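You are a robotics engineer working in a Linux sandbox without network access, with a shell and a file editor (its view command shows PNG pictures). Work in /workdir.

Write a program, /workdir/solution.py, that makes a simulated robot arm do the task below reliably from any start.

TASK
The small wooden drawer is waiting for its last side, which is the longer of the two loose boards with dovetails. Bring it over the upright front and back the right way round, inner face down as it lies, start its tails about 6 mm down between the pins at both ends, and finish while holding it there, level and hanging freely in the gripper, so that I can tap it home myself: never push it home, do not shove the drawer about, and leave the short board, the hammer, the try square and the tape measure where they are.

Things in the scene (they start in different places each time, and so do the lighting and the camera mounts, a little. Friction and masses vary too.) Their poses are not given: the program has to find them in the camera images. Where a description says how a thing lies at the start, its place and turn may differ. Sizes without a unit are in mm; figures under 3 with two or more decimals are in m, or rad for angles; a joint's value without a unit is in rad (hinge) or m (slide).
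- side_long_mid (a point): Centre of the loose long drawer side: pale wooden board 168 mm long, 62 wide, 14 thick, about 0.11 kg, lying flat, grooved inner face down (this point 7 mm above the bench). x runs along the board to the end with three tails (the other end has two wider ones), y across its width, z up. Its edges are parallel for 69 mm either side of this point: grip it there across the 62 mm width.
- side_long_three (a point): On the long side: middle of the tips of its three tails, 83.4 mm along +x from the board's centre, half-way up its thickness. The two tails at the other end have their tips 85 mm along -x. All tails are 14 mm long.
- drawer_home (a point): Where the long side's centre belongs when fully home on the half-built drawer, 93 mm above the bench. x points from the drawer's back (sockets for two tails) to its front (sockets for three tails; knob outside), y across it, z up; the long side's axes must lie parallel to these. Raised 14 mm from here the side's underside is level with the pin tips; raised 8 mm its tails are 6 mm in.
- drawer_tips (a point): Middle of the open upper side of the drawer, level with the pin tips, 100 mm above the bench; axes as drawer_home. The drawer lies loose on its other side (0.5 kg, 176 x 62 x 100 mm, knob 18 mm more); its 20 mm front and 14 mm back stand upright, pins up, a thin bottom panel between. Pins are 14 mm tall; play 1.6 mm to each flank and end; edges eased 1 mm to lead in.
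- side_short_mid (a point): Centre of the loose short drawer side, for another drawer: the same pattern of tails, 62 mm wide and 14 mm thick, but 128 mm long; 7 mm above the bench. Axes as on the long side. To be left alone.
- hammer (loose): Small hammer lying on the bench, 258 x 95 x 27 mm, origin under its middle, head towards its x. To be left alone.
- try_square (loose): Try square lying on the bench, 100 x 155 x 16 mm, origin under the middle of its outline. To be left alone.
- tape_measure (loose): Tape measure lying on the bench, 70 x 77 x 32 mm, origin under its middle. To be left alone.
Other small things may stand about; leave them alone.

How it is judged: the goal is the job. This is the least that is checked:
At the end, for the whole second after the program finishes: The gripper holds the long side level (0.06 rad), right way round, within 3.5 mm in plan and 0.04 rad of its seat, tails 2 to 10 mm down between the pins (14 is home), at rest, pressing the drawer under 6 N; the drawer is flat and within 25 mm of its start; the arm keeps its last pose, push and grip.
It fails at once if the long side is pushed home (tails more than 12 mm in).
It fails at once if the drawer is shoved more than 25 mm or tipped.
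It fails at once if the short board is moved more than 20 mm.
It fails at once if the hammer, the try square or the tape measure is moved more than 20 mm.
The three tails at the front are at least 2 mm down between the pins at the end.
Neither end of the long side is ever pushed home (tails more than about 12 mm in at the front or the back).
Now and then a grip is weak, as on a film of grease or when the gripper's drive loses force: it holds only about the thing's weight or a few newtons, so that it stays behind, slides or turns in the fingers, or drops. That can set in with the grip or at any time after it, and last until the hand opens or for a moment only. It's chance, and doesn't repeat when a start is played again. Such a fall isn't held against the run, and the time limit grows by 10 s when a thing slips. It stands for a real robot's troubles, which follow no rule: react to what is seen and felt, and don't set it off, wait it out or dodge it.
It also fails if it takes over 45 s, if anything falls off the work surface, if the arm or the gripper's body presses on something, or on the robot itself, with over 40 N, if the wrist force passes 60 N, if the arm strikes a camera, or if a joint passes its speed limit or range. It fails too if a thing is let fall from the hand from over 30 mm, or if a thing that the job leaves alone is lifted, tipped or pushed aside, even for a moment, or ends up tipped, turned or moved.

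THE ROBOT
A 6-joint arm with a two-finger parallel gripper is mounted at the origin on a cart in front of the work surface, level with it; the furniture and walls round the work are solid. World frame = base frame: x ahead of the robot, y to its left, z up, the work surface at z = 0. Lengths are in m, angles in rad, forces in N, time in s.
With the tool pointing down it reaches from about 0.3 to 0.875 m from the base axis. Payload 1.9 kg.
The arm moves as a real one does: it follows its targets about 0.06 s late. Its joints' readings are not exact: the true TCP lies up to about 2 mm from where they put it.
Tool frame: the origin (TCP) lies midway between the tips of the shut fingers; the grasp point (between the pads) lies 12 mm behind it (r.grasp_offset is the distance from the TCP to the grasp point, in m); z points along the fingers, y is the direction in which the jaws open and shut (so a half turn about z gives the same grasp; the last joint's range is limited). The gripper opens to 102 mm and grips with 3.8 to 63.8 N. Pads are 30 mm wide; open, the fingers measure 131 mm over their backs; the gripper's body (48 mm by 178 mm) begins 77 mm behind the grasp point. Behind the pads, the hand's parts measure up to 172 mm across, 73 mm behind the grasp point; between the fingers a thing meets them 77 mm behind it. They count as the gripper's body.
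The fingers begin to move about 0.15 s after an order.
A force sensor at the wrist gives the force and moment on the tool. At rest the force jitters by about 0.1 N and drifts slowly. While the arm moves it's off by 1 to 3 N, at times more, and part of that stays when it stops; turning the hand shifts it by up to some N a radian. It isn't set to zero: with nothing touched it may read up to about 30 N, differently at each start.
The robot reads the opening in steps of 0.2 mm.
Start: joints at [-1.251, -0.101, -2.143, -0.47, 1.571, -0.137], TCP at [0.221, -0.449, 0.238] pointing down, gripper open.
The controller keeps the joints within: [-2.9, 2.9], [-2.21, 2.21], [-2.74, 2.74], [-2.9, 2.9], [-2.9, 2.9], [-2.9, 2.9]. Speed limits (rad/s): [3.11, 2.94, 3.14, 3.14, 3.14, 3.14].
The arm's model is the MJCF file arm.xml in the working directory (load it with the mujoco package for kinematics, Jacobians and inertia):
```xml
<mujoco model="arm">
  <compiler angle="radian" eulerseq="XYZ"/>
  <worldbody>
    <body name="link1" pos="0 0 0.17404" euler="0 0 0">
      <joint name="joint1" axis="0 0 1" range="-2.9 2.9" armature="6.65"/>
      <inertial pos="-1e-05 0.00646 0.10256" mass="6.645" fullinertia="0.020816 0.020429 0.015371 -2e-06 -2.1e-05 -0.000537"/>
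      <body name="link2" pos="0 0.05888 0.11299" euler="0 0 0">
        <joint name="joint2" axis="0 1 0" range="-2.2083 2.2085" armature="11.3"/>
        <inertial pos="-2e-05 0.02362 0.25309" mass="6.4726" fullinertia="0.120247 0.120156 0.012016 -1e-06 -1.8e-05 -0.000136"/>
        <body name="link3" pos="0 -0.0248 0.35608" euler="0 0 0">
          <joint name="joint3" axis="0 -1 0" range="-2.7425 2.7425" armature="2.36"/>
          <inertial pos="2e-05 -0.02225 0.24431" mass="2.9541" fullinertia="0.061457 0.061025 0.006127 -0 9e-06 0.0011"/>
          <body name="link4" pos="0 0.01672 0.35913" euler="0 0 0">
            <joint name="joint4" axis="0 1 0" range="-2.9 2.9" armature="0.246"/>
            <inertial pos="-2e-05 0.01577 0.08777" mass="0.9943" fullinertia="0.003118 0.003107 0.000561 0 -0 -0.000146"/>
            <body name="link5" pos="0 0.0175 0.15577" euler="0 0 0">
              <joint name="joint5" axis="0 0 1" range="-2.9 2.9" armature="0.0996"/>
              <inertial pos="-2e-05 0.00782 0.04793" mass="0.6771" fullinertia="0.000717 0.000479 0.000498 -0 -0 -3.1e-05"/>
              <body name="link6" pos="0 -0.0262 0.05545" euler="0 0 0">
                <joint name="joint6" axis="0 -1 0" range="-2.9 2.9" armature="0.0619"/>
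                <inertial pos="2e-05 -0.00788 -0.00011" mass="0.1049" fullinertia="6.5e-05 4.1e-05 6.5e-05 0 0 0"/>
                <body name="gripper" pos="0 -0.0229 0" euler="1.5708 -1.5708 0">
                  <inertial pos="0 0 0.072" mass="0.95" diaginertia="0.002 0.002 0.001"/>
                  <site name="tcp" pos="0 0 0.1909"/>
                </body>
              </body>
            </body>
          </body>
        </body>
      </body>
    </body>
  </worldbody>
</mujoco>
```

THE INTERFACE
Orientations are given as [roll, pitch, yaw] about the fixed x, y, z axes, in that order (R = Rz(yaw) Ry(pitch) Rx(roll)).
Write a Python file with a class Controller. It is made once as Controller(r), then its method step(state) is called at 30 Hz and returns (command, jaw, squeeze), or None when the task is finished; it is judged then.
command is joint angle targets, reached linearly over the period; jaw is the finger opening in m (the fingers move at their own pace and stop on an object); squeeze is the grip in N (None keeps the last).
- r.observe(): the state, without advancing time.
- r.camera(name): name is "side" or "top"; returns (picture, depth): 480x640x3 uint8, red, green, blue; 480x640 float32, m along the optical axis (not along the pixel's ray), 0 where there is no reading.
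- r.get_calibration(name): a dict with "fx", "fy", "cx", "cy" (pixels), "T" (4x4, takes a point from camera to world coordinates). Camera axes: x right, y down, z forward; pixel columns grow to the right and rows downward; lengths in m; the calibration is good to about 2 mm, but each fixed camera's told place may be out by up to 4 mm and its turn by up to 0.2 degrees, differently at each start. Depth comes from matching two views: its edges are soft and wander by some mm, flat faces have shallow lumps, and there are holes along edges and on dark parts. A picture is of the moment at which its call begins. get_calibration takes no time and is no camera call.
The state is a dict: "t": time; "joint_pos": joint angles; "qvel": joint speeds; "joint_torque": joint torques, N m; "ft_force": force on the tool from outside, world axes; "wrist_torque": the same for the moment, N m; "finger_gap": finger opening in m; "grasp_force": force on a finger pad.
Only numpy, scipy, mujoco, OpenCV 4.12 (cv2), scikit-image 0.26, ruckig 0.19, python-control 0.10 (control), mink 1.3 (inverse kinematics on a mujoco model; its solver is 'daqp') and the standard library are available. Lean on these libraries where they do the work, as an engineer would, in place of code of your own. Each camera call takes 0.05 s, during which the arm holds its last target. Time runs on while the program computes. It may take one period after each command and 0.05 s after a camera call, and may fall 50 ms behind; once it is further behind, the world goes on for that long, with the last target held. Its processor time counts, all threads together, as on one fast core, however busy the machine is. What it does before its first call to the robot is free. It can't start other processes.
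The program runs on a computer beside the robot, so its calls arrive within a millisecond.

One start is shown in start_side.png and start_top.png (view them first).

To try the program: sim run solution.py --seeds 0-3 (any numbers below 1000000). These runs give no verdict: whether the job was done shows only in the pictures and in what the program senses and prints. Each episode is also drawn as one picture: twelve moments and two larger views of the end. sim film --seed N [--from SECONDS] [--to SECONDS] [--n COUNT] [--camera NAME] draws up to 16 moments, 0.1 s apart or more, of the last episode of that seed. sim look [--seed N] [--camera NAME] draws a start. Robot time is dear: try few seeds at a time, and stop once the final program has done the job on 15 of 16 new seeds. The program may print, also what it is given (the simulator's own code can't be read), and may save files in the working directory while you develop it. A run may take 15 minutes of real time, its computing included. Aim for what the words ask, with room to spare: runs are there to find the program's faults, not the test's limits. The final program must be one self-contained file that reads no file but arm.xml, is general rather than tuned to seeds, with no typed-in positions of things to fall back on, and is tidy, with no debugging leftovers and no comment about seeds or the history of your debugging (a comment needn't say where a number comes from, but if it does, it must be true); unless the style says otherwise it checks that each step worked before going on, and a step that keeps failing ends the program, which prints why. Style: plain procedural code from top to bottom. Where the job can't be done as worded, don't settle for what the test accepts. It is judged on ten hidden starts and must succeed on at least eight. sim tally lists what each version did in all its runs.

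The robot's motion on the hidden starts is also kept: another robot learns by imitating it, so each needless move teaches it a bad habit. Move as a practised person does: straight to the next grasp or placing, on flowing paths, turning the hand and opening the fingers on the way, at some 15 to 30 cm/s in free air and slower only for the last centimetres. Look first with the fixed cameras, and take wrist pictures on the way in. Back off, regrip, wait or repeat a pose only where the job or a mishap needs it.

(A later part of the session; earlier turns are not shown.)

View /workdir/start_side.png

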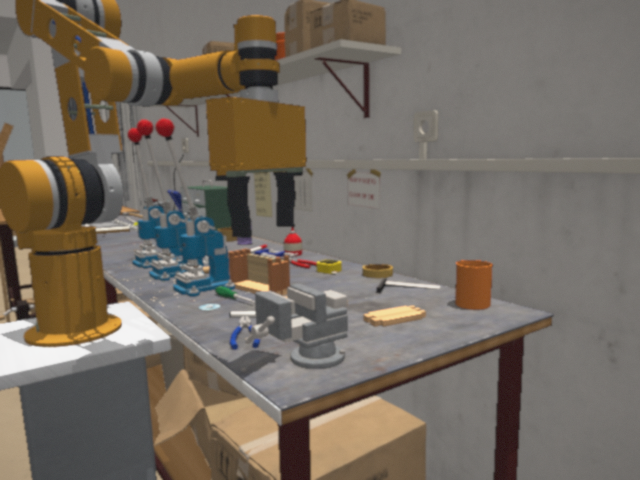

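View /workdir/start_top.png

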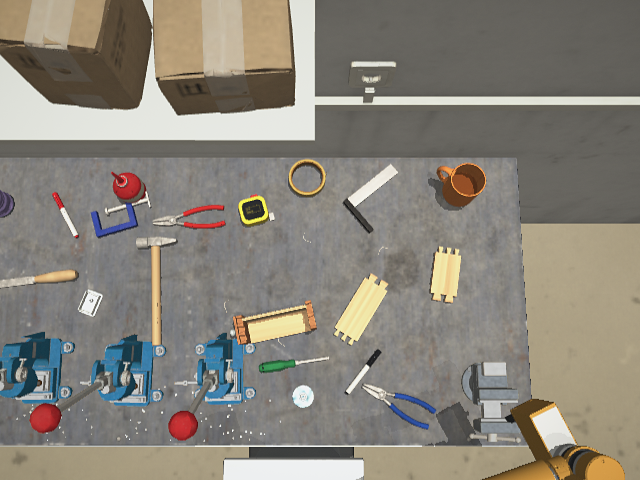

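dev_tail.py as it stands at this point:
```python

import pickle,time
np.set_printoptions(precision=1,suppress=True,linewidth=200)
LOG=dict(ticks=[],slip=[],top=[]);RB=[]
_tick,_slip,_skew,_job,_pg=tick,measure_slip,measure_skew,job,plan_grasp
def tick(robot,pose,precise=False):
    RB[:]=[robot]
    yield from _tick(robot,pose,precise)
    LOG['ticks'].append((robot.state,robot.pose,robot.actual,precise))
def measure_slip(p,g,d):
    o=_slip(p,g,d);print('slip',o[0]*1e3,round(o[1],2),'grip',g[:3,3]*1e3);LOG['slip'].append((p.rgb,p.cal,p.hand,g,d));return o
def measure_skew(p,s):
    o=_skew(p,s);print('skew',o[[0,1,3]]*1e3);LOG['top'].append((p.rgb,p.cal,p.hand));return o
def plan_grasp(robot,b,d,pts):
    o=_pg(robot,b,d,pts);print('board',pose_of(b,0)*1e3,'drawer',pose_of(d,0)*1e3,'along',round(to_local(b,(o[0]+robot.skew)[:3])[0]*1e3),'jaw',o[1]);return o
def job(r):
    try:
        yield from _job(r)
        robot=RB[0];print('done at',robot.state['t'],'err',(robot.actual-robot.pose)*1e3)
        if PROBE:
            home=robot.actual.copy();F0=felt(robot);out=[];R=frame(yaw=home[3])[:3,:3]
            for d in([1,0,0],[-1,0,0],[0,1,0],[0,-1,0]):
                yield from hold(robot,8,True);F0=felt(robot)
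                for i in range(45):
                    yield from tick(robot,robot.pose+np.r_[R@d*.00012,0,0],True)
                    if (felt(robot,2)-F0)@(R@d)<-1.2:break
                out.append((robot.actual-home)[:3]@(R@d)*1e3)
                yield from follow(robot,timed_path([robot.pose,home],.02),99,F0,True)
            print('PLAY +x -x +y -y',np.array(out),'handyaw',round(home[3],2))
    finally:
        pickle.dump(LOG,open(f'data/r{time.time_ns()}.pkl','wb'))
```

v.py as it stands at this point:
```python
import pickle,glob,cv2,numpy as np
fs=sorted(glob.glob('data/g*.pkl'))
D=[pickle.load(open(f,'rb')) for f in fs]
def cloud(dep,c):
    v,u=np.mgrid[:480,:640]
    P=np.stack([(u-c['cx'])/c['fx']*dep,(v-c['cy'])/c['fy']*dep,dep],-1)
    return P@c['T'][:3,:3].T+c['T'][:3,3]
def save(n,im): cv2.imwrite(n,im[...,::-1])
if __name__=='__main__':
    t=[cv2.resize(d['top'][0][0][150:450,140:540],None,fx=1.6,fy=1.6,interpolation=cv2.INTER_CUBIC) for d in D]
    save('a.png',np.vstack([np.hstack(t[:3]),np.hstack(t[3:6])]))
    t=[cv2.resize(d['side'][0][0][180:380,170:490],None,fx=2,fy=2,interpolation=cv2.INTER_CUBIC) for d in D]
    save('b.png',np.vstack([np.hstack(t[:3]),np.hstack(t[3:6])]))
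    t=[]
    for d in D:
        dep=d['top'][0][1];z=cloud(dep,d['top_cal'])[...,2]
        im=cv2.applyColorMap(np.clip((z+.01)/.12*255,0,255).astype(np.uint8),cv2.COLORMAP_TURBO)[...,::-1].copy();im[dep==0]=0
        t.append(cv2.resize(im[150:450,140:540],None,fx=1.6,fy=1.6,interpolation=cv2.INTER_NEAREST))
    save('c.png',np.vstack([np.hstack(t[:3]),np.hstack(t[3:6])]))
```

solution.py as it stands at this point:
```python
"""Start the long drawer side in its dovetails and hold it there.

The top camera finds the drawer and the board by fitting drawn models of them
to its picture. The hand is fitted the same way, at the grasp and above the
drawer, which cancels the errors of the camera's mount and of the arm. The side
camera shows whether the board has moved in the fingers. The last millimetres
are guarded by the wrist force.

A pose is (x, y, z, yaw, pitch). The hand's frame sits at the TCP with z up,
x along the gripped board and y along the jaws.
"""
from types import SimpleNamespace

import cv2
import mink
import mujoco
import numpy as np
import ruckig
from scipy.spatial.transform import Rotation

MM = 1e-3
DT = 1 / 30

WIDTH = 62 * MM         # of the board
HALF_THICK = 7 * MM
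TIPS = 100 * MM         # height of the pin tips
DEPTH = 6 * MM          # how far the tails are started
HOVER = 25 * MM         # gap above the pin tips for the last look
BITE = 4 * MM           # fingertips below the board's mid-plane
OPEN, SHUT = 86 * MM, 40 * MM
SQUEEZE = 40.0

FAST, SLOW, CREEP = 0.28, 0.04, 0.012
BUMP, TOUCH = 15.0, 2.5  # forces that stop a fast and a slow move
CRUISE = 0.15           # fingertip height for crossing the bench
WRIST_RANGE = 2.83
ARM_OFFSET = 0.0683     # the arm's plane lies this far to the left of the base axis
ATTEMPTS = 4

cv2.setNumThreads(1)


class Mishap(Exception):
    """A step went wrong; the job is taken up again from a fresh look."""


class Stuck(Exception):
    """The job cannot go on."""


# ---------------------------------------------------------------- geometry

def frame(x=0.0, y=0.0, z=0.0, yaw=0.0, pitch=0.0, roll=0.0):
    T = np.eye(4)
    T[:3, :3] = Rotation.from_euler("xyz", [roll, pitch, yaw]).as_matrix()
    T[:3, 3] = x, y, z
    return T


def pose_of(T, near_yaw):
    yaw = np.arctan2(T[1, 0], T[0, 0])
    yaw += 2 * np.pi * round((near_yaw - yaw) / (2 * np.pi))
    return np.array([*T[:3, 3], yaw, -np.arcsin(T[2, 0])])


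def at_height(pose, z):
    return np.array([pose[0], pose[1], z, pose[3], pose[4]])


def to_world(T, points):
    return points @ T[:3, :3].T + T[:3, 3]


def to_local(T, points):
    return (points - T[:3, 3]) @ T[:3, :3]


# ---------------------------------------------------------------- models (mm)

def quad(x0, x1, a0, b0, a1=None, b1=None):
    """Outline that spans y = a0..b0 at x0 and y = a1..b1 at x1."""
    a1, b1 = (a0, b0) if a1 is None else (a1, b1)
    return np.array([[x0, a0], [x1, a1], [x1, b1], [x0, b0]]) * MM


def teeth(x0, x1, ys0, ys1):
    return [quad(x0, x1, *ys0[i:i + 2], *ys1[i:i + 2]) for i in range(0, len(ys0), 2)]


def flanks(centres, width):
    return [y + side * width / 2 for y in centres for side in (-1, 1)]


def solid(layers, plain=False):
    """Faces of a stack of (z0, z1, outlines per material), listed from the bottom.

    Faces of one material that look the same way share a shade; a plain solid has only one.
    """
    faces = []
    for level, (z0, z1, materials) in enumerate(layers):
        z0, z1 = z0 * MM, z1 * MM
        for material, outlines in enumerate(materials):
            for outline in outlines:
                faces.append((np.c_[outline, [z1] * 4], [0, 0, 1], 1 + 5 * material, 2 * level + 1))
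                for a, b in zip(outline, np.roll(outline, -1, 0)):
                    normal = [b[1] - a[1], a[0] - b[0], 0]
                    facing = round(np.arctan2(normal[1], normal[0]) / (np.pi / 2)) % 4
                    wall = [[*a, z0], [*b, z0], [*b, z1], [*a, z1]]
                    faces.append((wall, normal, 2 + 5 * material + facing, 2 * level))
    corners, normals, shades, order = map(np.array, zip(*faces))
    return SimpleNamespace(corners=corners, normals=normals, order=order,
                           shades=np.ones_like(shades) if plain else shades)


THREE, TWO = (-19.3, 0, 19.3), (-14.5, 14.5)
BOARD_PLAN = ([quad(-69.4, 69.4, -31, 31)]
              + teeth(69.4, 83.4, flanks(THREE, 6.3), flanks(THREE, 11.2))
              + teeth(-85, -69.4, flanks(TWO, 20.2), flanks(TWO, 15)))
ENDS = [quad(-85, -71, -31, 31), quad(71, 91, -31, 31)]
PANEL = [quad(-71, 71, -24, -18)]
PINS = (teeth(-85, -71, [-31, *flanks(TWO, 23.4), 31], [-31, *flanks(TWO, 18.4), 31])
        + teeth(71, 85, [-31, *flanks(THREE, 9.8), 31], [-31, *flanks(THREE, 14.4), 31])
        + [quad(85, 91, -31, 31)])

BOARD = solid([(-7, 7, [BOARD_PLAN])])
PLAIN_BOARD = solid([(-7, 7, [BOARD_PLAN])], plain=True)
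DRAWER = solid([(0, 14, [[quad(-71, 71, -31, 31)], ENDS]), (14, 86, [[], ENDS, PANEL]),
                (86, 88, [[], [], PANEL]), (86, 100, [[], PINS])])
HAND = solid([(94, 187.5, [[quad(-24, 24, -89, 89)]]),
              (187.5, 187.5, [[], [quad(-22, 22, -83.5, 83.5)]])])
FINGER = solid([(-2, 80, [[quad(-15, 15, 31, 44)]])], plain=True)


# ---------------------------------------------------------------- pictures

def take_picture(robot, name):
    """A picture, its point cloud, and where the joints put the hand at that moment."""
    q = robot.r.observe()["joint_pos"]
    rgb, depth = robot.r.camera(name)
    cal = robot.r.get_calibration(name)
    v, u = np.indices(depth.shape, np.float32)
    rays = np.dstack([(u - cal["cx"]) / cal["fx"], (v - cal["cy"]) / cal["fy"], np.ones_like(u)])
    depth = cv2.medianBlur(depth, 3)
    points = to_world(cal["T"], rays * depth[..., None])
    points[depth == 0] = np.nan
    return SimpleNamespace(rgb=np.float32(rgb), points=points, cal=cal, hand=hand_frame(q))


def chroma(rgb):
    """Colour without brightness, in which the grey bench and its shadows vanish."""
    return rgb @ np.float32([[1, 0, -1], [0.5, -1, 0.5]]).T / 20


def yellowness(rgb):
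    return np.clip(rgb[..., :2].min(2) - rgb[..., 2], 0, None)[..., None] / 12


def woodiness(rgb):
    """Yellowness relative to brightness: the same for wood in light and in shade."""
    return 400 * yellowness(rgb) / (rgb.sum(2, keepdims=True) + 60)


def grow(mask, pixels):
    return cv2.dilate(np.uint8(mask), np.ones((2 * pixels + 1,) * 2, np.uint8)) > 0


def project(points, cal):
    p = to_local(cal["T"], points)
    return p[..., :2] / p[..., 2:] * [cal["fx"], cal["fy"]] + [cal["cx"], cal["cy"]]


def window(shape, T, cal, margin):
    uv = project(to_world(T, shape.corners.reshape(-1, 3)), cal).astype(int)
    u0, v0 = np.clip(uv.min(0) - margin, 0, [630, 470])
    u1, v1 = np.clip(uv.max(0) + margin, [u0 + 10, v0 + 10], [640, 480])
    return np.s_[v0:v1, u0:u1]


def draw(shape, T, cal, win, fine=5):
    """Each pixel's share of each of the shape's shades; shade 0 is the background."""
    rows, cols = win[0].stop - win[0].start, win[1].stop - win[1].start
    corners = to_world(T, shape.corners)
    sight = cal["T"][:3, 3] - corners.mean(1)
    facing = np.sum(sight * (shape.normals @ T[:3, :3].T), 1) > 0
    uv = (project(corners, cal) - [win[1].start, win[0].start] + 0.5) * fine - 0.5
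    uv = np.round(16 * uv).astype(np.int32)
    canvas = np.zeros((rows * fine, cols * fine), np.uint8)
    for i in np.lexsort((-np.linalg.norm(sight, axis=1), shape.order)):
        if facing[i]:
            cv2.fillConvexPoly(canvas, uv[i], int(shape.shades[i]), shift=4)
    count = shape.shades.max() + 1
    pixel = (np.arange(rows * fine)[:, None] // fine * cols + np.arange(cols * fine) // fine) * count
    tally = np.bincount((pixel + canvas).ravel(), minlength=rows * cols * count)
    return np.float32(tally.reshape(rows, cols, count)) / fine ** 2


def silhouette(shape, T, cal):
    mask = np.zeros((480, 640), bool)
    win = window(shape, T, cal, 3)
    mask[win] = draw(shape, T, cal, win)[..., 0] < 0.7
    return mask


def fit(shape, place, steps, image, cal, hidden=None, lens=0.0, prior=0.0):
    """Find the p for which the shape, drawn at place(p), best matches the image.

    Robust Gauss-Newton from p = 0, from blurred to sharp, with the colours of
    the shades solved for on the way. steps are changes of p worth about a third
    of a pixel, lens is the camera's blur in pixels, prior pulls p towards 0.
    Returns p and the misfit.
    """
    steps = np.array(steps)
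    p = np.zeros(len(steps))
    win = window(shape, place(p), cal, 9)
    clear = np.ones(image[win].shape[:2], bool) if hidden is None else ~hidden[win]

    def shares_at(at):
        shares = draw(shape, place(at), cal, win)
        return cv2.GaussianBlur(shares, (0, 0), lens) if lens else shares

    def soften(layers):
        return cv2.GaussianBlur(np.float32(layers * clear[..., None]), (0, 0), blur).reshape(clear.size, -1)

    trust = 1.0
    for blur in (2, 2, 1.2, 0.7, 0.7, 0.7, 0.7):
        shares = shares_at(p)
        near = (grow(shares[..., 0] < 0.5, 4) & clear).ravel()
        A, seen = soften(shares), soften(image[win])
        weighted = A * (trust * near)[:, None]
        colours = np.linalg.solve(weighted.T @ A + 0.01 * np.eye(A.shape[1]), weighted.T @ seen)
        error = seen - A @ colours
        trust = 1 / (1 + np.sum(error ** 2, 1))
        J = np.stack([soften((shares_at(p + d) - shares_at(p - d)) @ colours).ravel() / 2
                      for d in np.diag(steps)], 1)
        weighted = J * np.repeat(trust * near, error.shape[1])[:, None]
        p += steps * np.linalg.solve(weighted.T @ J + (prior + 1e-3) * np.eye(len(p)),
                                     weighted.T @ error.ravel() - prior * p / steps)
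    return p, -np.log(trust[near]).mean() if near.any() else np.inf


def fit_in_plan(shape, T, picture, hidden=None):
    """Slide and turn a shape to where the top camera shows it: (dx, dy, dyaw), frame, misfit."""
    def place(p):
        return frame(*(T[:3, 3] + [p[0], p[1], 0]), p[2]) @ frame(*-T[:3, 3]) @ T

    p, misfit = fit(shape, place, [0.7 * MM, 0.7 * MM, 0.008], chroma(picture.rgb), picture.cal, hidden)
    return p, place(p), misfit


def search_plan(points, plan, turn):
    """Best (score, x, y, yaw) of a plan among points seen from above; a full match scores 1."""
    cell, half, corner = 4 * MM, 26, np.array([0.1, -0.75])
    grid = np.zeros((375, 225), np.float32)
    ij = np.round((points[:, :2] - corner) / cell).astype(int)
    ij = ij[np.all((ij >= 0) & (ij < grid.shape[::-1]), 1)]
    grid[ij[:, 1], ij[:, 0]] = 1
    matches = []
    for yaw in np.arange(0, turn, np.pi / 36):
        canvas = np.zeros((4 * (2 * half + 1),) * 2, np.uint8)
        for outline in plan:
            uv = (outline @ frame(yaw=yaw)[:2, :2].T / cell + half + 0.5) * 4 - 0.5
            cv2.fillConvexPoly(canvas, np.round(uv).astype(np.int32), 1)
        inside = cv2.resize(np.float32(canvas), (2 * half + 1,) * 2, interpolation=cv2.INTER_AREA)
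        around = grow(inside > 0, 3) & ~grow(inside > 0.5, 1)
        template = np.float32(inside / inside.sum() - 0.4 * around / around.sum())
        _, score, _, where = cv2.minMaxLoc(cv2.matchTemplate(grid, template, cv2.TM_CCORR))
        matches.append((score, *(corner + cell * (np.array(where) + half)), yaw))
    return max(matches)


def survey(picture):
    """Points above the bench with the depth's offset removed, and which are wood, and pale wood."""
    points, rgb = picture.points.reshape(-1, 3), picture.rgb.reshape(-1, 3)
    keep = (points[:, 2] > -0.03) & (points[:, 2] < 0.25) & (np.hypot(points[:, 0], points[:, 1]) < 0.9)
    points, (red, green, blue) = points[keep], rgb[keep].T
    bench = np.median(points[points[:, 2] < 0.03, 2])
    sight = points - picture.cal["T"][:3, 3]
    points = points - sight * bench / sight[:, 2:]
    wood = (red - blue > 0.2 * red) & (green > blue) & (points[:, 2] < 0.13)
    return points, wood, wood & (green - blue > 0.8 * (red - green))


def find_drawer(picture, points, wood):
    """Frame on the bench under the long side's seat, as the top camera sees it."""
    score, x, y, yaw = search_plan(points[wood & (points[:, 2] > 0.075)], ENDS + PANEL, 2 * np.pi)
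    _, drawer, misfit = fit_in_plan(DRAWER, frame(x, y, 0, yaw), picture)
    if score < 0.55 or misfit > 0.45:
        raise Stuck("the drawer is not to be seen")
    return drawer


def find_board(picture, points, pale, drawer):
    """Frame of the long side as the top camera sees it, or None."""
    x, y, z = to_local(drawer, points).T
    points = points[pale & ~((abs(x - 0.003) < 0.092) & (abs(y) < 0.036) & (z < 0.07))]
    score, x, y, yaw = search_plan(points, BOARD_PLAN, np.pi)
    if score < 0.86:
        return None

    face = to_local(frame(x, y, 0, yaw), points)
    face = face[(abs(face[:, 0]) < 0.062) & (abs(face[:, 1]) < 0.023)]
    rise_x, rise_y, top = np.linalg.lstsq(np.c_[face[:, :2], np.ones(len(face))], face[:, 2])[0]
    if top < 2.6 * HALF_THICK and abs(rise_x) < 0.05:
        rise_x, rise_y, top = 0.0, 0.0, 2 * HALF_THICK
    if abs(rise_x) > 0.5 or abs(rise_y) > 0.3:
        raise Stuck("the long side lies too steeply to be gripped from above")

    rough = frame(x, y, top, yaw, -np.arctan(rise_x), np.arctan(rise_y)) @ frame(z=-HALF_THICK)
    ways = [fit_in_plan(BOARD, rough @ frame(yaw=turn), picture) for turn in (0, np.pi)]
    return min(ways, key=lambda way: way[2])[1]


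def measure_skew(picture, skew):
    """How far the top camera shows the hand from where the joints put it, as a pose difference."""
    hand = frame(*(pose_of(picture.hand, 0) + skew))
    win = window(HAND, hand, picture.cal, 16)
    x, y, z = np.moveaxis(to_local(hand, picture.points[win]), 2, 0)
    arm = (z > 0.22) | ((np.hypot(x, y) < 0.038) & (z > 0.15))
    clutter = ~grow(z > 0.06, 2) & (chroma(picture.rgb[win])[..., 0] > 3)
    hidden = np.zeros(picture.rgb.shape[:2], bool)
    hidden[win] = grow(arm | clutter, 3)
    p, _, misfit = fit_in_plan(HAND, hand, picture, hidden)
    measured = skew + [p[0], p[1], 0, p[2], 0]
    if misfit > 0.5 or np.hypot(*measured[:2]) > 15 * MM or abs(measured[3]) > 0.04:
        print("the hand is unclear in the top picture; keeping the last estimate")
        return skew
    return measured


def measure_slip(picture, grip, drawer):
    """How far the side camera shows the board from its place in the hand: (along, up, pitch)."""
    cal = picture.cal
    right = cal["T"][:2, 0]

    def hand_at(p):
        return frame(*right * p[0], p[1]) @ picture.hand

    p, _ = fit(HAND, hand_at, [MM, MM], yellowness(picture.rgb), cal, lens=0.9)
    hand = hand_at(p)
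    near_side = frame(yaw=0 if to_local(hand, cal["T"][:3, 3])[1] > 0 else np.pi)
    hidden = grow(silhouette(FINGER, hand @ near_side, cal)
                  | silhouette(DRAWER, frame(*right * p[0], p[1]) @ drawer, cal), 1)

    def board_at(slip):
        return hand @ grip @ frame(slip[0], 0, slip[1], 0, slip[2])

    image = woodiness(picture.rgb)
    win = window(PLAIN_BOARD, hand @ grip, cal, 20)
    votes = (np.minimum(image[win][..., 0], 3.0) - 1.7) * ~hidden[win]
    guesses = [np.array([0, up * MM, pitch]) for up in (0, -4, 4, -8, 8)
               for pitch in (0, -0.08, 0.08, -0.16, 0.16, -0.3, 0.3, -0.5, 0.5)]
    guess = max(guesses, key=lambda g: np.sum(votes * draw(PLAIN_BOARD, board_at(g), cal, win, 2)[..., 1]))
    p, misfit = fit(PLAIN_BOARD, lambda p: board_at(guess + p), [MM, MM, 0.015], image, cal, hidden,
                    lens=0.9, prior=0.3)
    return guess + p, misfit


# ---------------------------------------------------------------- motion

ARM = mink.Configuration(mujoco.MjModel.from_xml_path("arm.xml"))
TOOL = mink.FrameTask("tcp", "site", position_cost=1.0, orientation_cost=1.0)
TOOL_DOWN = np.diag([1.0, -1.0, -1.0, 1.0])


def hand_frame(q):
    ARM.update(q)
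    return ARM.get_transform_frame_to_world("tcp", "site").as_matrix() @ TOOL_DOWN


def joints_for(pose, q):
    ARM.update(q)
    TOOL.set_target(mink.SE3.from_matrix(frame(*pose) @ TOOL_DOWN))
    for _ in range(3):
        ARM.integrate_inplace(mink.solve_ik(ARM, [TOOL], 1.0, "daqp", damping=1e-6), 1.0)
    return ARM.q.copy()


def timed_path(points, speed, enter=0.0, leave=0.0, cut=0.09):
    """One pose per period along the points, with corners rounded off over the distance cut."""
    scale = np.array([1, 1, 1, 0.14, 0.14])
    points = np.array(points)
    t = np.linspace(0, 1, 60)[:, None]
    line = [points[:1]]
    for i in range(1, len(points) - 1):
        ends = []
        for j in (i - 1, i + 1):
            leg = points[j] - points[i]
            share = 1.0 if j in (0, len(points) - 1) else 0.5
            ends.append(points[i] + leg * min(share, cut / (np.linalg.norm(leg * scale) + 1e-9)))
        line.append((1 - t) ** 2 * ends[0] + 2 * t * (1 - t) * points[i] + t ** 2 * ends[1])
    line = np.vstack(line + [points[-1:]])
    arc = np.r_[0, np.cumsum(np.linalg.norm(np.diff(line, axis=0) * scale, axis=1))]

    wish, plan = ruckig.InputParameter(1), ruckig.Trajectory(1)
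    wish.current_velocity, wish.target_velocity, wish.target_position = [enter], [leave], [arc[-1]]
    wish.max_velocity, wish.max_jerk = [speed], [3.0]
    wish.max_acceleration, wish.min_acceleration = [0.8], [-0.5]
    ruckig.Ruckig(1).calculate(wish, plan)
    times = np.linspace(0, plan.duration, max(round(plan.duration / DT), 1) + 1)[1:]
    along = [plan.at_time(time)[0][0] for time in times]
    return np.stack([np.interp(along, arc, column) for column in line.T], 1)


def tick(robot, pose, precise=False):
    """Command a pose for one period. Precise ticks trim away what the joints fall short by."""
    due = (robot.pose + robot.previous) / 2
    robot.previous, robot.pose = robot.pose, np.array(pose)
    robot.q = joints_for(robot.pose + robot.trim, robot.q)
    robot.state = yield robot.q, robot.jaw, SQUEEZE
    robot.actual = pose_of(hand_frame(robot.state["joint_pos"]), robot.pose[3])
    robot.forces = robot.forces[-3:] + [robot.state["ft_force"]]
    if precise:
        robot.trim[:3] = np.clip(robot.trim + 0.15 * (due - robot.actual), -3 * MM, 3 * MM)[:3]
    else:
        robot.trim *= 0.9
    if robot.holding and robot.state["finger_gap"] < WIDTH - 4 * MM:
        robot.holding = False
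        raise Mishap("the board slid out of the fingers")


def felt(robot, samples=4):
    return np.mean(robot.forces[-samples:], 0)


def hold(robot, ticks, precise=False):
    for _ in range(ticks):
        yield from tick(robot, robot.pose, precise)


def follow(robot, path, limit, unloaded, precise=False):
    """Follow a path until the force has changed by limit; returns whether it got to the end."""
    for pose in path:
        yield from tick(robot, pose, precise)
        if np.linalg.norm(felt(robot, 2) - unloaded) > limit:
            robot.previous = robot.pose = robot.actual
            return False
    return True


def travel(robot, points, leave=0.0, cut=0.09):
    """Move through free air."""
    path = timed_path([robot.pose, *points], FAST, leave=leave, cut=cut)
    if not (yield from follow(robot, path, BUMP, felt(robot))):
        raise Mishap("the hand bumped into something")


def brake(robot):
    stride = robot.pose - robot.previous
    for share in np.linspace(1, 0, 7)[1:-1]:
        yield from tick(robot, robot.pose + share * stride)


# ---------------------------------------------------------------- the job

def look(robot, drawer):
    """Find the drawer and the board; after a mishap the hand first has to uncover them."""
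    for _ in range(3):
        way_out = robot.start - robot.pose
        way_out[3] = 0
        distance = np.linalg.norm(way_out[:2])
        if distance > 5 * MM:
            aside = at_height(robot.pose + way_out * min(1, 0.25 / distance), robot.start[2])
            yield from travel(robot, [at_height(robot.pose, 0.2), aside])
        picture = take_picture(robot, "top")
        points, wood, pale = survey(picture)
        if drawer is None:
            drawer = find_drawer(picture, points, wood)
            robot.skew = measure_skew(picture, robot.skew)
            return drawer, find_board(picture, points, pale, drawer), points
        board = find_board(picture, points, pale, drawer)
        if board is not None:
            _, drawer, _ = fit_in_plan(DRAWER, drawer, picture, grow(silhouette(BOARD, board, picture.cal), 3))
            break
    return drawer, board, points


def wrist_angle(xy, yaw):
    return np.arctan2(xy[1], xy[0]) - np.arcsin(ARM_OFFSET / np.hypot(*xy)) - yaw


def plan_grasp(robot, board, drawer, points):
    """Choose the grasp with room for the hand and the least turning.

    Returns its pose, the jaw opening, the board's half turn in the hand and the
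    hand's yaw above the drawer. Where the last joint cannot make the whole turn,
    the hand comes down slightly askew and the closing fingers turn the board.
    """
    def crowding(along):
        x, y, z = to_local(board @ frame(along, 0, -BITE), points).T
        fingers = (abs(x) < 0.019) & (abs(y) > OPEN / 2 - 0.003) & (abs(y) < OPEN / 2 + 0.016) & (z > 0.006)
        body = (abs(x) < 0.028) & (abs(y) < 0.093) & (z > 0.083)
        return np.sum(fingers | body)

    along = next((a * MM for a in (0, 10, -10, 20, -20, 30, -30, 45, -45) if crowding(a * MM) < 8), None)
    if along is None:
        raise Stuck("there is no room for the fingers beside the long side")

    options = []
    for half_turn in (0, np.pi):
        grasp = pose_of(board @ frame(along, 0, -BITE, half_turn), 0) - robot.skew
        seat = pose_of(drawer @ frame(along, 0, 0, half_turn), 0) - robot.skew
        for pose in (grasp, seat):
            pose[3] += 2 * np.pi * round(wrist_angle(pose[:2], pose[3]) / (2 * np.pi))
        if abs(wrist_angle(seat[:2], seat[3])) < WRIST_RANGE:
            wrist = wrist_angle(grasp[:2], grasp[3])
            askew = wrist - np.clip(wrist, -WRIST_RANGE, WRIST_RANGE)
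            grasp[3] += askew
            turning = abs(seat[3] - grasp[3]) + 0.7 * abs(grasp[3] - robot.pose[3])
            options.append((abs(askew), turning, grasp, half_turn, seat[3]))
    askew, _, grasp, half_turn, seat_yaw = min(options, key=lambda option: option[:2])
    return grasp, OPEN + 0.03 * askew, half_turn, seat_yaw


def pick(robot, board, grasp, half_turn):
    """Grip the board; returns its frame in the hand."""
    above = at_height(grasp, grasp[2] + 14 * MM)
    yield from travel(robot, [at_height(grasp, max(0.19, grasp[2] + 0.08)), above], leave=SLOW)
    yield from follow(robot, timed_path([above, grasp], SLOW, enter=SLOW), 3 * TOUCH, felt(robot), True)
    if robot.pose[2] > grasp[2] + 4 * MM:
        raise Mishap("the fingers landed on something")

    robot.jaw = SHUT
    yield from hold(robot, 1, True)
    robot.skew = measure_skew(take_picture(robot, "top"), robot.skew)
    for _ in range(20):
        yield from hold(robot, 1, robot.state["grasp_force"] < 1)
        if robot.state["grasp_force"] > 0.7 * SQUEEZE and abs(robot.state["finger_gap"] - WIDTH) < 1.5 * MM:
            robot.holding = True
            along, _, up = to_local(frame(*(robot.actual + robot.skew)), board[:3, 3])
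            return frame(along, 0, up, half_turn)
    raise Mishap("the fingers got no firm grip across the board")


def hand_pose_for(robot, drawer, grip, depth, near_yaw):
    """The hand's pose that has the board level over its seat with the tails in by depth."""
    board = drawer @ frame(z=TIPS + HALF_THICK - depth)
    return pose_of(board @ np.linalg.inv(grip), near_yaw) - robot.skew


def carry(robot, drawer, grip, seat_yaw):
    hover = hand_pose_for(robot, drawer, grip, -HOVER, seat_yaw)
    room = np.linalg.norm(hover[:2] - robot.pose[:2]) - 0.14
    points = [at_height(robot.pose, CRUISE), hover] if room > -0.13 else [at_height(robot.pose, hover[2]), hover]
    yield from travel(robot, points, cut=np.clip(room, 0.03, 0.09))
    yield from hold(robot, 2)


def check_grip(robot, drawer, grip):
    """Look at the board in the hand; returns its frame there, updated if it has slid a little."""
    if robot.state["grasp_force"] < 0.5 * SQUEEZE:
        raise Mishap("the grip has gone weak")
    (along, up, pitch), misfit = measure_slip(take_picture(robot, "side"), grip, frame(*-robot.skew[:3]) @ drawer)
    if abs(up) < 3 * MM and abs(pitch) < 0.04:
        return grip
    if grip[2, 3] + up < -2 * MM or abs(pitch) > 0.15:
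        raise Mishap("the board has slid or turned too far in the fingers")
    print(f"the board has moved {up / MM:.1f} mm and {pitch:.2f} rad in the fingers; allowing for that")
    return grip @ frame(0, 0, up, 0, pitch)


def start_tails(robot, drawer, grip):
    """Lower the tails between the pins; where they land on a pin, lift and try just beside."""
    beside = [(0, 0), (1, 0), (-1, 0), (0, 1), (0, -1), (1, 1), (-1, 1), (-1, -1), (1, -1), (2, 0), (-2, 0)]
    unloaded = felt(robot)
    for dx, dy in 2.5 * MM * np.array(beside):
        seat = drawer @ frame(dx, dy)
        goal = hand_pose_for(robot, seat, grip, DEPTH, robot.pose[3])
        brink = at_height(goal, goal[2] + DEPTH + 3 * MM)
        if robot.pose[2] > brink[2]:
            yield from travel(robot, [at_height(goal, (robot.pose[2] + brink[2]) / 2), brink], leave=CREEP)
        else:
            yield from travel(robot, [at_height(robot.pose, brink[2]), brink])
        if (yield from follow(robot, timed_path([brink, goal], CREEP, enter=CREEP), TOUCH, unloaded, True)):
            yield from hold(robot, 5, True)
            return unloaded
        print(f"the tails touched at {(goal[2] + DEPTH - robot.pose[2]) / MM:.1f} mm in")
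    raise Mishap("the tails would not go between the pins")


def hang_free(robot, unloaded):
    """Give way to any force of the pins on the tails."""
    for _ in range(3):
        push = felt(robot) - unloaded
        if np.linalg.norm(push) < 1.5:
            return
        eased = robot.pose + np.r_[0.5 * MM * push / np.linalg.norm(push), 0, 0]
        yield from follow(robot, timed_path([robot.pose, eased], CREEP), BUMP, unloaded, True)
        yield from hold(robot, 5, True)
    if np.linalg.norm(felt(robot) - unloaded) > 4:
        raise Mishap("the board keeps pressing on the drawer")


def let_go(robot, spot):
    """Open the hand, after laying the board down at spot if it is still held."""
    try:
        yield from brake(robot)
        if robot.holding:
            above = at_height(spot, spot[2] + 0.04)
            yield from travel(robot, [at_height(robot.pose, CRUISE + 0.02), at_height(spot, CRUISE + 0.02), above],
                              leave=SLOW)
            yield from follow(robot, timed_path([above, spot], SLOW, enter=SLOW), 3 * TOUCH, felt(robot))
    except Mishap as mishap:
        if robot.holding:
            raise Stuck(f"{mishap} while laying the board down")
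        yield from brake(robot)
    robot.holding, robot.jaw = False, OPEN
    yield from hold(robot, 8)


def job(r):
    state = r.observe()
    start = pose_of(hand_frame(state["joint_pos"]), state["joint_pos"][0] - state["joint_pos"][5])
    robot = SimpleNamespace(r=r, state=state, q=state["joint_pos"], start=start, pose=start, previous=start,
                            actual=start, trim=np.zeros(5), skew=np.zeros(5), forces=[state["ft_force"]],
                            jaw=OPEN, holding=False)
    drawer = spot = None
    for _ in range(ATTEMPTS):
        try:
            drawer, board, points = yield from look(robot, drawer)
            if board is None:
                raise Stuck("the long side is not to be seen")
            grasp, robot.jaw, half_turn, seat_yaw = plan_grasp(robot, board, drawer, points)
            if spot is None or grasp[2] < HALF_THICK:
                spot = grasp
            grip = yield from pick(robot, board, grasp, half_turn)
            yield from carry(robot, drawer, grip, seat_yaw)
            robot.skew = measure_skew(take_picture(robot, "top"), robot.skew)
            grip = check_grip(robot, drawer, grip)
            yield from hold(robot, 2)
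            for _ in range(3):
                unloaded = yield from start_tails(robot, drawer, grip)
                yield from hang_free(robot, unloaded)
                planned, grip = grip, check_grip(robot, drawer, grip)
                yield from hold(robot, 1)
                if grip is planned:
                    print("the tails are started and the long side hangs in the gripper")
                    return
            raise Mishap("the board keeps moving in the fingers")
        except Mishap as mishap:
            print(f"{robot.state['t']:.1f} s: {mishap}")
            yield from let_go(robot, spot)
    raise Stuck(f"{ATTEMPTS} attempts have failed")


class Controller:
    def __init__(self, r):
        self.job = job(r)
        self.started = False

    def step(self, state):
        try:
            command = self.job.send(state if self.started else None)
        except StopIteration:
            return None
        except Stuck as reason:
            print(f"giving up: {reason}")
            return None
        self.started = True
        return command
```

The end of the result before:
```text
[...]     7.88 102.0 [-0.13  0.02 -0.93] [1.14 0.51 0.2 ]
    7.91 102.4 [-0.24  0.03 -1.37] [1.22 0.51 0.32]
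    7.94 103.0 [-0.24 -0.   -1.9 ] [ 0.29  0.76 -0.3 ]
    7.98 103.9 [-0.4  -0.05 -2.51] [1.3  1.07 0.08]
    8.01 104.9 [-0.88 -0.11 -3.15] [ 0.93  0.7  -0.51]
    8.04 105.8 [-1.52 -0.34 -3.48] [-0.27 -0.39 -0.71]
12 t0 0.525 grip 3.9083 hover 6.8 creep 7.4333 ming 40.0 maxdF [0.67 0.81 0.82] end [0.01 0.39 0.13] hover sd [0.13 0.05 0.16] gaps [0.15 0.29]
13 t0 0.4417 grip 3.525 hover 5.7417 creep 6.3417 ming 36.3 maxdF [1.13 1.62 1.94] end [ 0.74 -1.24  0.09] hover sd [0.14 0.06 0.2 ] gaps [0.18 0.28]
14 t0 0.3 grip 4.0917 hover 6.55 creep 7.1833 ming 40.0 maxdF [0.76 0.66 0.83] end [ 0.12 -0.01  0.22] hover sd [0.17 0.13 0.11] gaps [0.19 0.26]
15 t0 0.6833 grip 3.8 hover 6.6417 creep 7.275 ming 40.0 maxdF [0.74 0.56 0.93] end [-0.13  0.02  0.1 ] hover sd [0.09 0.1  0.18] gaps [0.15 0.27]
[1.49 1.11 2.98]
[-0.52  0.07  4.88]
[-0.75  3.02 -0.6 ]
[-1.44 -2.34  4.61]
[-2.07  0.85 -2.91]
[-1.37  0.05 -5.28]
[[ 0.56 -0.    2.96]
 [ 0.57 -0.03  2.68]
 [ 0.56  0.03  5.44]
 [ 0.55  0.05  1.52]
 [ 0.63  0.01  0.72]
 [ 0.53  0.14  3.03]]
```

```bash
cd /workdir; python - <<'E'
s=open('solution.py').read()
def rep(a,b):
    global s
    assert s.count(a)==1,a
    s=s.replace(a,b)
def between(a,b,new):
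    global s
    i=s.index(a);j=s.index(b,i);s=s[:i]+new+s[j:]
rep('''HAND = solid([(94, 187.5, [[quad(-24, 24, -89, 89)]]),
              (187.5, 187.5, [[], [quad(-22, 22, -83.5, 83.5)]])])''','''HAND = solid([(94, 188.5, [[quad(-24, 24, -89, 89)]]),
              (188.5, 188.5, [[], [quad(-22, 22, -83.5, 83.5)]])])''')
between('def take_picture','def chroma','''def take_picture(robot, name):
    """A picture, and where the joints put the hand at that moment."""
    q = robot.r.observe()["joint_pos"]
    rgb, depth = robot.r.camera(name)
    return SimpleNamespace(rgb=np.float32(rgb), depth=cv2.medianBlur(depth, 3), cal=robot.cal[name],
                           hand=hand_frame(q))


def cloud(picture, win=np.s_[:, :]):
    """The world point of each pixel; NaN where there is no depth."""
    cal, depth = picture.cal, picture.depth[win]
    v, u = (index[win] for index in np.indices(picture.depth.shape, np.float32))
    rays = np.dstack([(u - cal["cx"]) / cal["fx"], (v - cal["cy"]) / cal["fy"], np.ones_like(u)])
    return to_world(cal["T"], rays * np.where(depth > 0, depth, np.nan)[..., None])


''')
between('def survey','def find_drawer','''def fit_plane(points):
    """(a, b, c) of z = a x + b y + c, disregarding points that stand out from it."""
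    A, z = np.c_[points[:, :2], np.ones(len(points))], points[:, 2]
    close = np.ones(len(z), bool)
    for _ in range(5):
        plane = np.linalg.lstsq(A[close], z[close])[0]
        off = abs(z - A @ plane)
        close = off <= 3 * np.median(off)
    return plane


def within_reach(points):
    return (points[:, 2] > -0.03) & (points[:, 2] < 0.25) & (np.hypot(points[:, 0], points[:, 1]) < 0.9)


def level_camera(picture):
    """Tilt the camera's calibration until it shows the bench level."""
    points = cloud(picture, np.s_[::3, ::3]).reshape(-1, 3)
    rise_x, rise_y, _ = fit_plane(points[within_reach(points) & (points[:, 2] < 0.02)])
    T = picture.cal["T"].copy()
    T[:3, :3] = frame(pitch=rise_x, roll=-rise_y)[:3, :3] @ T[:3, :3]
    picture.cal["T"] = T


def survey(picture):
    """The points within reach, with the depth's offset removed, and those that look like wood."""
    points = cloud(picture).reshape(-1, 3)
    keep = within_reach(points)
    points, (red, green, blue) = points[keep], picture.rgb.reshape(-1, 3)[keep].T
    bench = np.median(points[points[:, 2] < 0.03, 2])
    sight = points - picture.cal["T"][:3, 3]
    points = points - sight * bench / sight[:, 2:]
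    wooden = (red - blue > 0.2 * red) & (green > blue) & (points[:, 2] > 0.005) & (points[:, 2] < 0.14)
    return points, points[wooden]


''')
rep('def find_drawer(picture, points, wood):','def find_drawer(picture, wood):')
rep('points[wood & (points[:, 2] > 0.075)]','wood[wood[:, 2] > 0.075]')
between('def find_board','    if top < 2.6','''def find_board(picture, wood, drawer):
    """Frame of the long side as the top camera sees it, or None."""
    x, y, z = to_local(drawer, wood).T
    loose = wood[~((abs(x - 0.003) < 0.092) & (abs(y) < 0.036) & (z < 0.07))]
    score, x, y, yaw = search_plan(loose, BOARD_PLAN, np.pi)
    if score < 0.86:
        return None

    face = to_local(frame(x, y, 0, yaw), loose)
    rise_x, rise_y, top = fit_plane(face[(abs(face[:, 0]) < 0.062) & (abs(face[:, 1]) < 0.023)])
''')
rep('picture.points[win])','cloud(picture, win))')
between('def measure_slip','    right = cal','''def measure_slip(robot, grip, drawer):
    """How far the side camera shows the board from its place in the hand: (up, pitch)."""
    picture = take_picture(robot, "side")
    cal = picture.cal
''')
rep("frame(*right * p[0], p[1]) @ drawer, cal), 1)","frame(*right * p[0] - robot.skew[:2], p[1]) @ drawer, cal), 1)")
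rep('''    p, misfit = fit(PLAIN_BOARD, lambda p: board_at(guess + p), [MM, MM, 0.015], image, cal, hidden,
                    lens=0.9, prior=0.3)
    return guess + p, misfit''','''    p, _ = fit(PLAIN_BOARD, lambda p: board_at(guess + p), [MM, MM, 0.015], image, cal, hidden,
               lens=0.9, prior=0.3)
    return (guess + p)[1:]''')
rep('''    wish.max_velocity, wish.max_jerk = [speed], [3.0]
    wish.max_acceleration, wish.min_acceleration = [0.8], [-0.5]''','''    wish.max_velocity, wish.max_jerk = [speed], [12 * speed]
    wish.max_acceleration, wish.min_acceleration = [0.8], [-0.5]''')
rep("0.15 * (due","0.1 * (due")
rep("def travel(robot, points, leave=0.0, cut=0.09):","def travel(robot, points, speed=FAST, leave=0.0, cut=0.09):")
rep("[robot.pose, *points], FAST,","[robot.pose, *points], speed,")
rep("FAST, SLOW, CREEP = 0.28, 0.04, 0.012","FAST, SLOW, CREEP = 0.28, 0.045, 0.012")
between('def look(','def wrist_angle','''def first_look(robot):
    picture = take_picture(robot, "top")
    level_camera(picture)
    points, wood = survey(picture)
    drawer = find_drawer(picture, wood)
    board = find_board(picture, wood, drawer)
    if board is None:
        raise Stuck("the long side is not to be seen")
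    robot.skew = measure_skew(picture, robot.skew)
    return drawer, board, points


def look_again(robot, drawer):
    """Draw back towards the start until the top camera sees the board."""
    for _ in range(3):
        way_out = (robot.start - robot.pose) * [1, 1, 0, 0, 1]
        share = min(1, 0.25 / (np.linalg.norm(way_out[:2]) + MM))
        aside = at_height(robot.pose + share * way_out, robot.start[2])
        aside[3] += wrist_angle(aside) - wrist_angle(robot.pose)
        yield from travel(robot, [at_height(robot.pose, robot.start[2]), aside])
        picture = take_picture(robot, "top")
        points, wood = survey(picture)
        board = find_board(picture, wood, drawer)
        if board is not None:
            hidden = grow(silhouette(BOARD, board, picture.cal) | (cloud(picture)[..., 2] > 0.2), 3)
            _, moved, misfit = fit_in_plan(DRAWER, drawer, picture, hidden)
            return moved if misfit < 0.45 else drawer, board, points
    raise Stuck("the long side is not to be seen lying on its face")


''')
rep('''def wrist_angle(xy, yaw):
    return np.arctan2(xy[1], xy[0]) - np.arcsin(ARM_OFFSET / np.hypot(*xy)) - yaw''','''def wrist_angle(pose):
    """The last joint's angle with the hand pointing down."""
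    x, y, _, yaw, _ = pose
    return np.arctan2(y, x) - np.arcsin(ARM_OFFSET / np.hypot(x, y)) - yaw''')
rep("wrist_angle(pose[:2], pose[3])","wrist_angle(pose)")
rep("wrist_angle(seat[:2], seat[3])","wrist_angle(seat)")
rep("wrist_angle(grasp[:2], grasp[3])","wrist_angle(grasp)")
between('def carry(','class Controller','''def carry(robot, drawer, grip, seat_yaw):
    """Lift the board and bring it over the drawer, rising more steeply the nearer the drawer is."""
    hover = hand_pose_for(robot, drawer, grip, -HOVER, seat_yaw)
    distance = np.linalg.norm(hover[:2] - robot.pose[:2])
    crest = at_height(robot.pose, CRUISE if distance > 0.01 else hover[2])
    yield from travel(robot, [crest, hover], cut=np.clip(distance - 0.14, 0.03, 0.09))


def check_grip(robot, drawer, grip):
    """Look at the board in the hand; returns its frame there, allowing for a slight slip."""
    slip = measure_slip(robot, grip, drawer)
    if np.any(abs(slip) > 2 * SLIP_NOISE):
        raise Mishap(f"the board has slid {slip[0] / MM:.0f} mm and turned {slip[1]:.2f} rad in the fingers")
    if robot.state["grasp_force"] < 0.5 * SQUEEZE:
        raise Mishap("the grip has gone weak")
    up, pitch = slip - np.clip(slip, -SLIP_NOISE, SLIP_NOISE)
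    return grip @ frame(0, 0, up, 0, pitch)


def give_way(robot, push, unloaded):
    """Shift sideways a little in the direction the pins push; returns the shift."""
    shift = np.r_[0.7 * MM * push[:2] / np.linalg.norm(push[:2]), 0, 0, 0]
    yield from follow(robot, timed_path([robot.pose, robot.pose + shift], CREEP), BUMP, unloaded, True)
    yield from hold(robot, 3, True)
    return shift


def start_tails(robot, drawer, grip, unloaded):
    """Lower the tails between the pins: give way on an eased edge, and from a pin's tip try just beside."""
    beside = [(0, 0), (1, 0), (-1, 0), (0, 1), (0, -1), (1, 1), (-1, 1), (-1, -1), (1, -1), (2, 0), (-2, 0)]
    for dx, dy in 2.8 * MM * np.array(beside):
        goal = hand_pose_for(robot, drawer @ frame(dx, dy), grip, DEPTH, robot.pose[3])
        brink = at_height(goal, goal[2] + DEPTH + 3 * MM)
        speed = CREEP if robot.pose[2] > brink[2] + 5 * MM else 0.0
        corner = at_height(goal, (robot.pose[2] + brink[2]) / 2) if speed else at_height(robot.pose, brink[2])
        yield from travel(robot, [corner, brink], SLOW, leave=speed)
        for _ in range(3):
            path = timed_path([robot.pose, goal], CREEP, enter=speed)
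            if (yield from follow(robot, path, TOUCH, unloaded, True)):
                yield from hold(robot, 5, True)
                return
            push, speed = felt(robot, 2) - unloaded, 0.0
            print(f"the tails touched {(goal[2] + DEPTH - robot.pose[2]) / MM:.1f} mm in")
            if np.linalg.norm(push[:2]) < 0.4 * push[2]:
                break
            goal += yield from give_way(robot, push, unloaded)
    raise Mishap("the tails would not go between the pins")


def hangs_free(robot, drawer, grip, unloaded):
    """Ease off any rubbing flank; returns whether the board is firmly held, in place and unsupported."""
    for _ in range(2):
        push = felt(robot) - unloaded
        if np.linalg.norm(push[:2]) > 1.5:
            yield from give_way(robot, push, unloaded)
    # Between the pins the board is partly hidden, so only a gross slip can be told.
    in_place = np.all(abs(measure_slip(robot, grip, drawer)) < 3 * SLIP_NOISE)
    yield from hold(robot, 1)
    push = felt(robot) - unloaded
    return in_place and push[2] < 1.0 and np.linalg.norm(push) < 3.0 and robot.state["grasp_force"] > 0.5 * SQUEEZE


def seat(robot, drawer, grip):
    """From above the drawer to the tails started and the board hanging free."""
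    robot.skew = measure_skew(take_picture(robot, "top"), robot.skew)
    for _ in range(3):
        grip = check_grip(robot, drawer, grip)
        yield from hold(robot, 3)
        unloaded = felt(robot, 3)
        yield from start_tails(robot, drawer, grip, unloaded)
        if (yield from hangs_free(robot, drawer, grip, unloaded)):
            return
        print("the board is not hanging free; lifting it for another look")
        yield from travel(robot, [at_height(robot.pose, robot.pose[2] + DEPTH + HOVER)], 2 * SLOW)
    raise Mishap("the board will not hang free between the pins")


def let_go(robot, spot):
    """Open the hand, after laying the board down at spot if it is still held."""
    try:
        yield from brake(robot)
        if robot.holding:
            over = [at_height(robot.pose, CRUISE + 0.03), at_height(spot, CRUISE + 0.03)]
            above = at_height(spot, spot[2] + 0.03)
            yield from travel(robot, [*over, above], leave=SLOW, cut=0.06)
            yield from follow(robot, timed_path([above, spot], SLOW, enter=SLOW), BUMP, felt(robot))
    except Mishap as mishap:
        if robot.holding:
            raise Stuck(f"{mishap} while laying the board down")
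        yield from brake(robot)
    robot.holding, robot.jaw = False, OPEN
    yield from hold(robot, 8)


def job(r):
    state = r.observe()
    q = state["joint_pos"]
    start = pose_of(hand_frame(q), q[0] - q[5])
    robot = SimpleNamespace(
        r=r, cal={name: dict(r.get_calibration(name)) for name in ("top", "side")},
        state=state, forces=[state["ft_force"]], actual=start,  # as sensed
        q=q, pose=start, previous=start, jaw=OPEN,              # as commanded
        start=start, trim=np.zeros(5), skew=np.zeros(5), holding=False)

    drawer, board, points = first_look(robot)
    spot = None
    for attempt in range(ATTEMPTS):
        try:
            if attempt:
                drawer, board, points = yield from look_again(robot, drawer)
            grasp, robot.jaw, half_turn, seat_yaw = plan_grasp(robot, board, drawer, points)
            if spot is None or grasp[2] < HALF_THICK:
                spot = grasp
            grip = yield from pick(robot, board, grasp, half_turn)
            yield from carry(robot, drawer, grip, seat_yaw)
            yield from seat(robot, drawer, grip)
            print("the tails are started and the long side hangs in the gripper")
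            return
        except Mishap as mishap:
            print(f"{robot.state['t']:.1f} s: {mishap}")
            yield from let_go(robot, spot)
    raise Stuck(f"{ATTEMPTS} attempts have failed")


''')
rep("        seat = pose_of(drawer","        place = pose_of(drawer")
rep("for pose in (grasp, seat):","for pose in (grasp, place):")
rep("wrist_angle(seat)","wrist_angle(place)")
rep("abs(seat[3] - grasp[3])","abs(place[3] - grasp[3])")
rep("half_turn, seat[3]))","half_turn, place[3]))")
rep("ATTEMPTS = 4\n","SLIP_NOISE = np.array([2.2 * MM, 0.027])  # side-camera readings (up, pitch) below this mean nothing\nATTEMPTS = 4\n")
open('solution.py','w').write(s)

s=open('dev_tail.py').read()
between('def measure_slip','def measure_skew','''def measure_slip(robot,g,d):
    o=_slip(robot,g,d);print('slip',o*1e3,'grip',g[:3,3]*1e3);return o
''')
rep("LOG['top'].append((p.rgb,p.cal,p.hand));","")
rep("<-1.2:break","<-0.8:break")
open('dev_tail.py','w').write(s)
E
cat > t11.py <<'E'
import pickle,glob,time,numpy as np
import solution as S
from types import SimpleNamespace as N
np.set_printoptions(precision=1,suppress=True,linewidth=200)
sp=S.search_plan
def sp2(*a): r=sp(*a);print('  score',round(r[0],2),end='');return r
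S.search_plan=sp2
for f in sorted(glob.glob('data/g*.pkl')):
    d=pickle.load(open(f,'rb'));t=time.time()
    R=N(r=N(observe=lambda:d['state'],camera=lambda n:d[n][0]),cal={'top':dict(d['top_cal'])},skew=np.zeros(5))
    dr,b,pts=S.first_look(R);print(' t',round(time.time()-t,2),R.skew*1e3,S.Rotation.from_matrix(R.cal['top']['T'][:3,:3]@d['top_cal']['T'][:3,:3].T).as_rotvec()*1e3,end='')
    p=S.take_picture(R,'top');pts,wood=S.survey(p);print(S.fit_plane(pts[pts[:,2]<.02])*1e3,end='')
    l=S.to_local(b,wood);print(' without long:',S.find_board(p,wood[(abs(l[:,0])>.1)|(abs(l[:,1])>.04)],dr))
E
OMP_NUM_THREADS=1 OPENBLAS_NUM_THREADS=1 python t11.py
```

```text
  score 0.74  score 0.98 t 1.68 [ 0.3 -3.9  0.  -8.6  0. ] [-1.3  1.4  0. ][-0.   0.  -0.3]  score 0.73 without long: None
  score 0.83  score 0.98 t 1.47 [ 1.5 -2.8  0.  -4.   0. ] [-0.3 -0.4 -0. ][ 0.  -0.  -0.3]  score 0.76 without long: None
  score 0.85  score 0.97 t 1.49 [-2.2 -0.7  0.  -6.6  0. ] [-2.6 -0.6 -0. ][ 0.1  0.  -0.4]  score 0.77 without long: None
  score 0.79  score 0.96 t 1.47 [ 1.5 -3.4  0.  -5.4  0. ] [ 2.6 -1.5  0. ][ 0.1  0.  -0.3]  score 0.75 without long: None
  score 0.79  score 0.94 t 1.55 [-0.  -1.6  0.  -4.7  0. ] [-0.6 -1.4 -0. ][ 0.1 -0.  -0.4]  score 0.77 without long: None
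  score 0.86  score 0.95 t 1.59 [-3.   0.7  0.  -6.8  0. ] [ 0.1 -2.1  0. ][-0.   0.  -0.3]  score 0.75 without long: None
```

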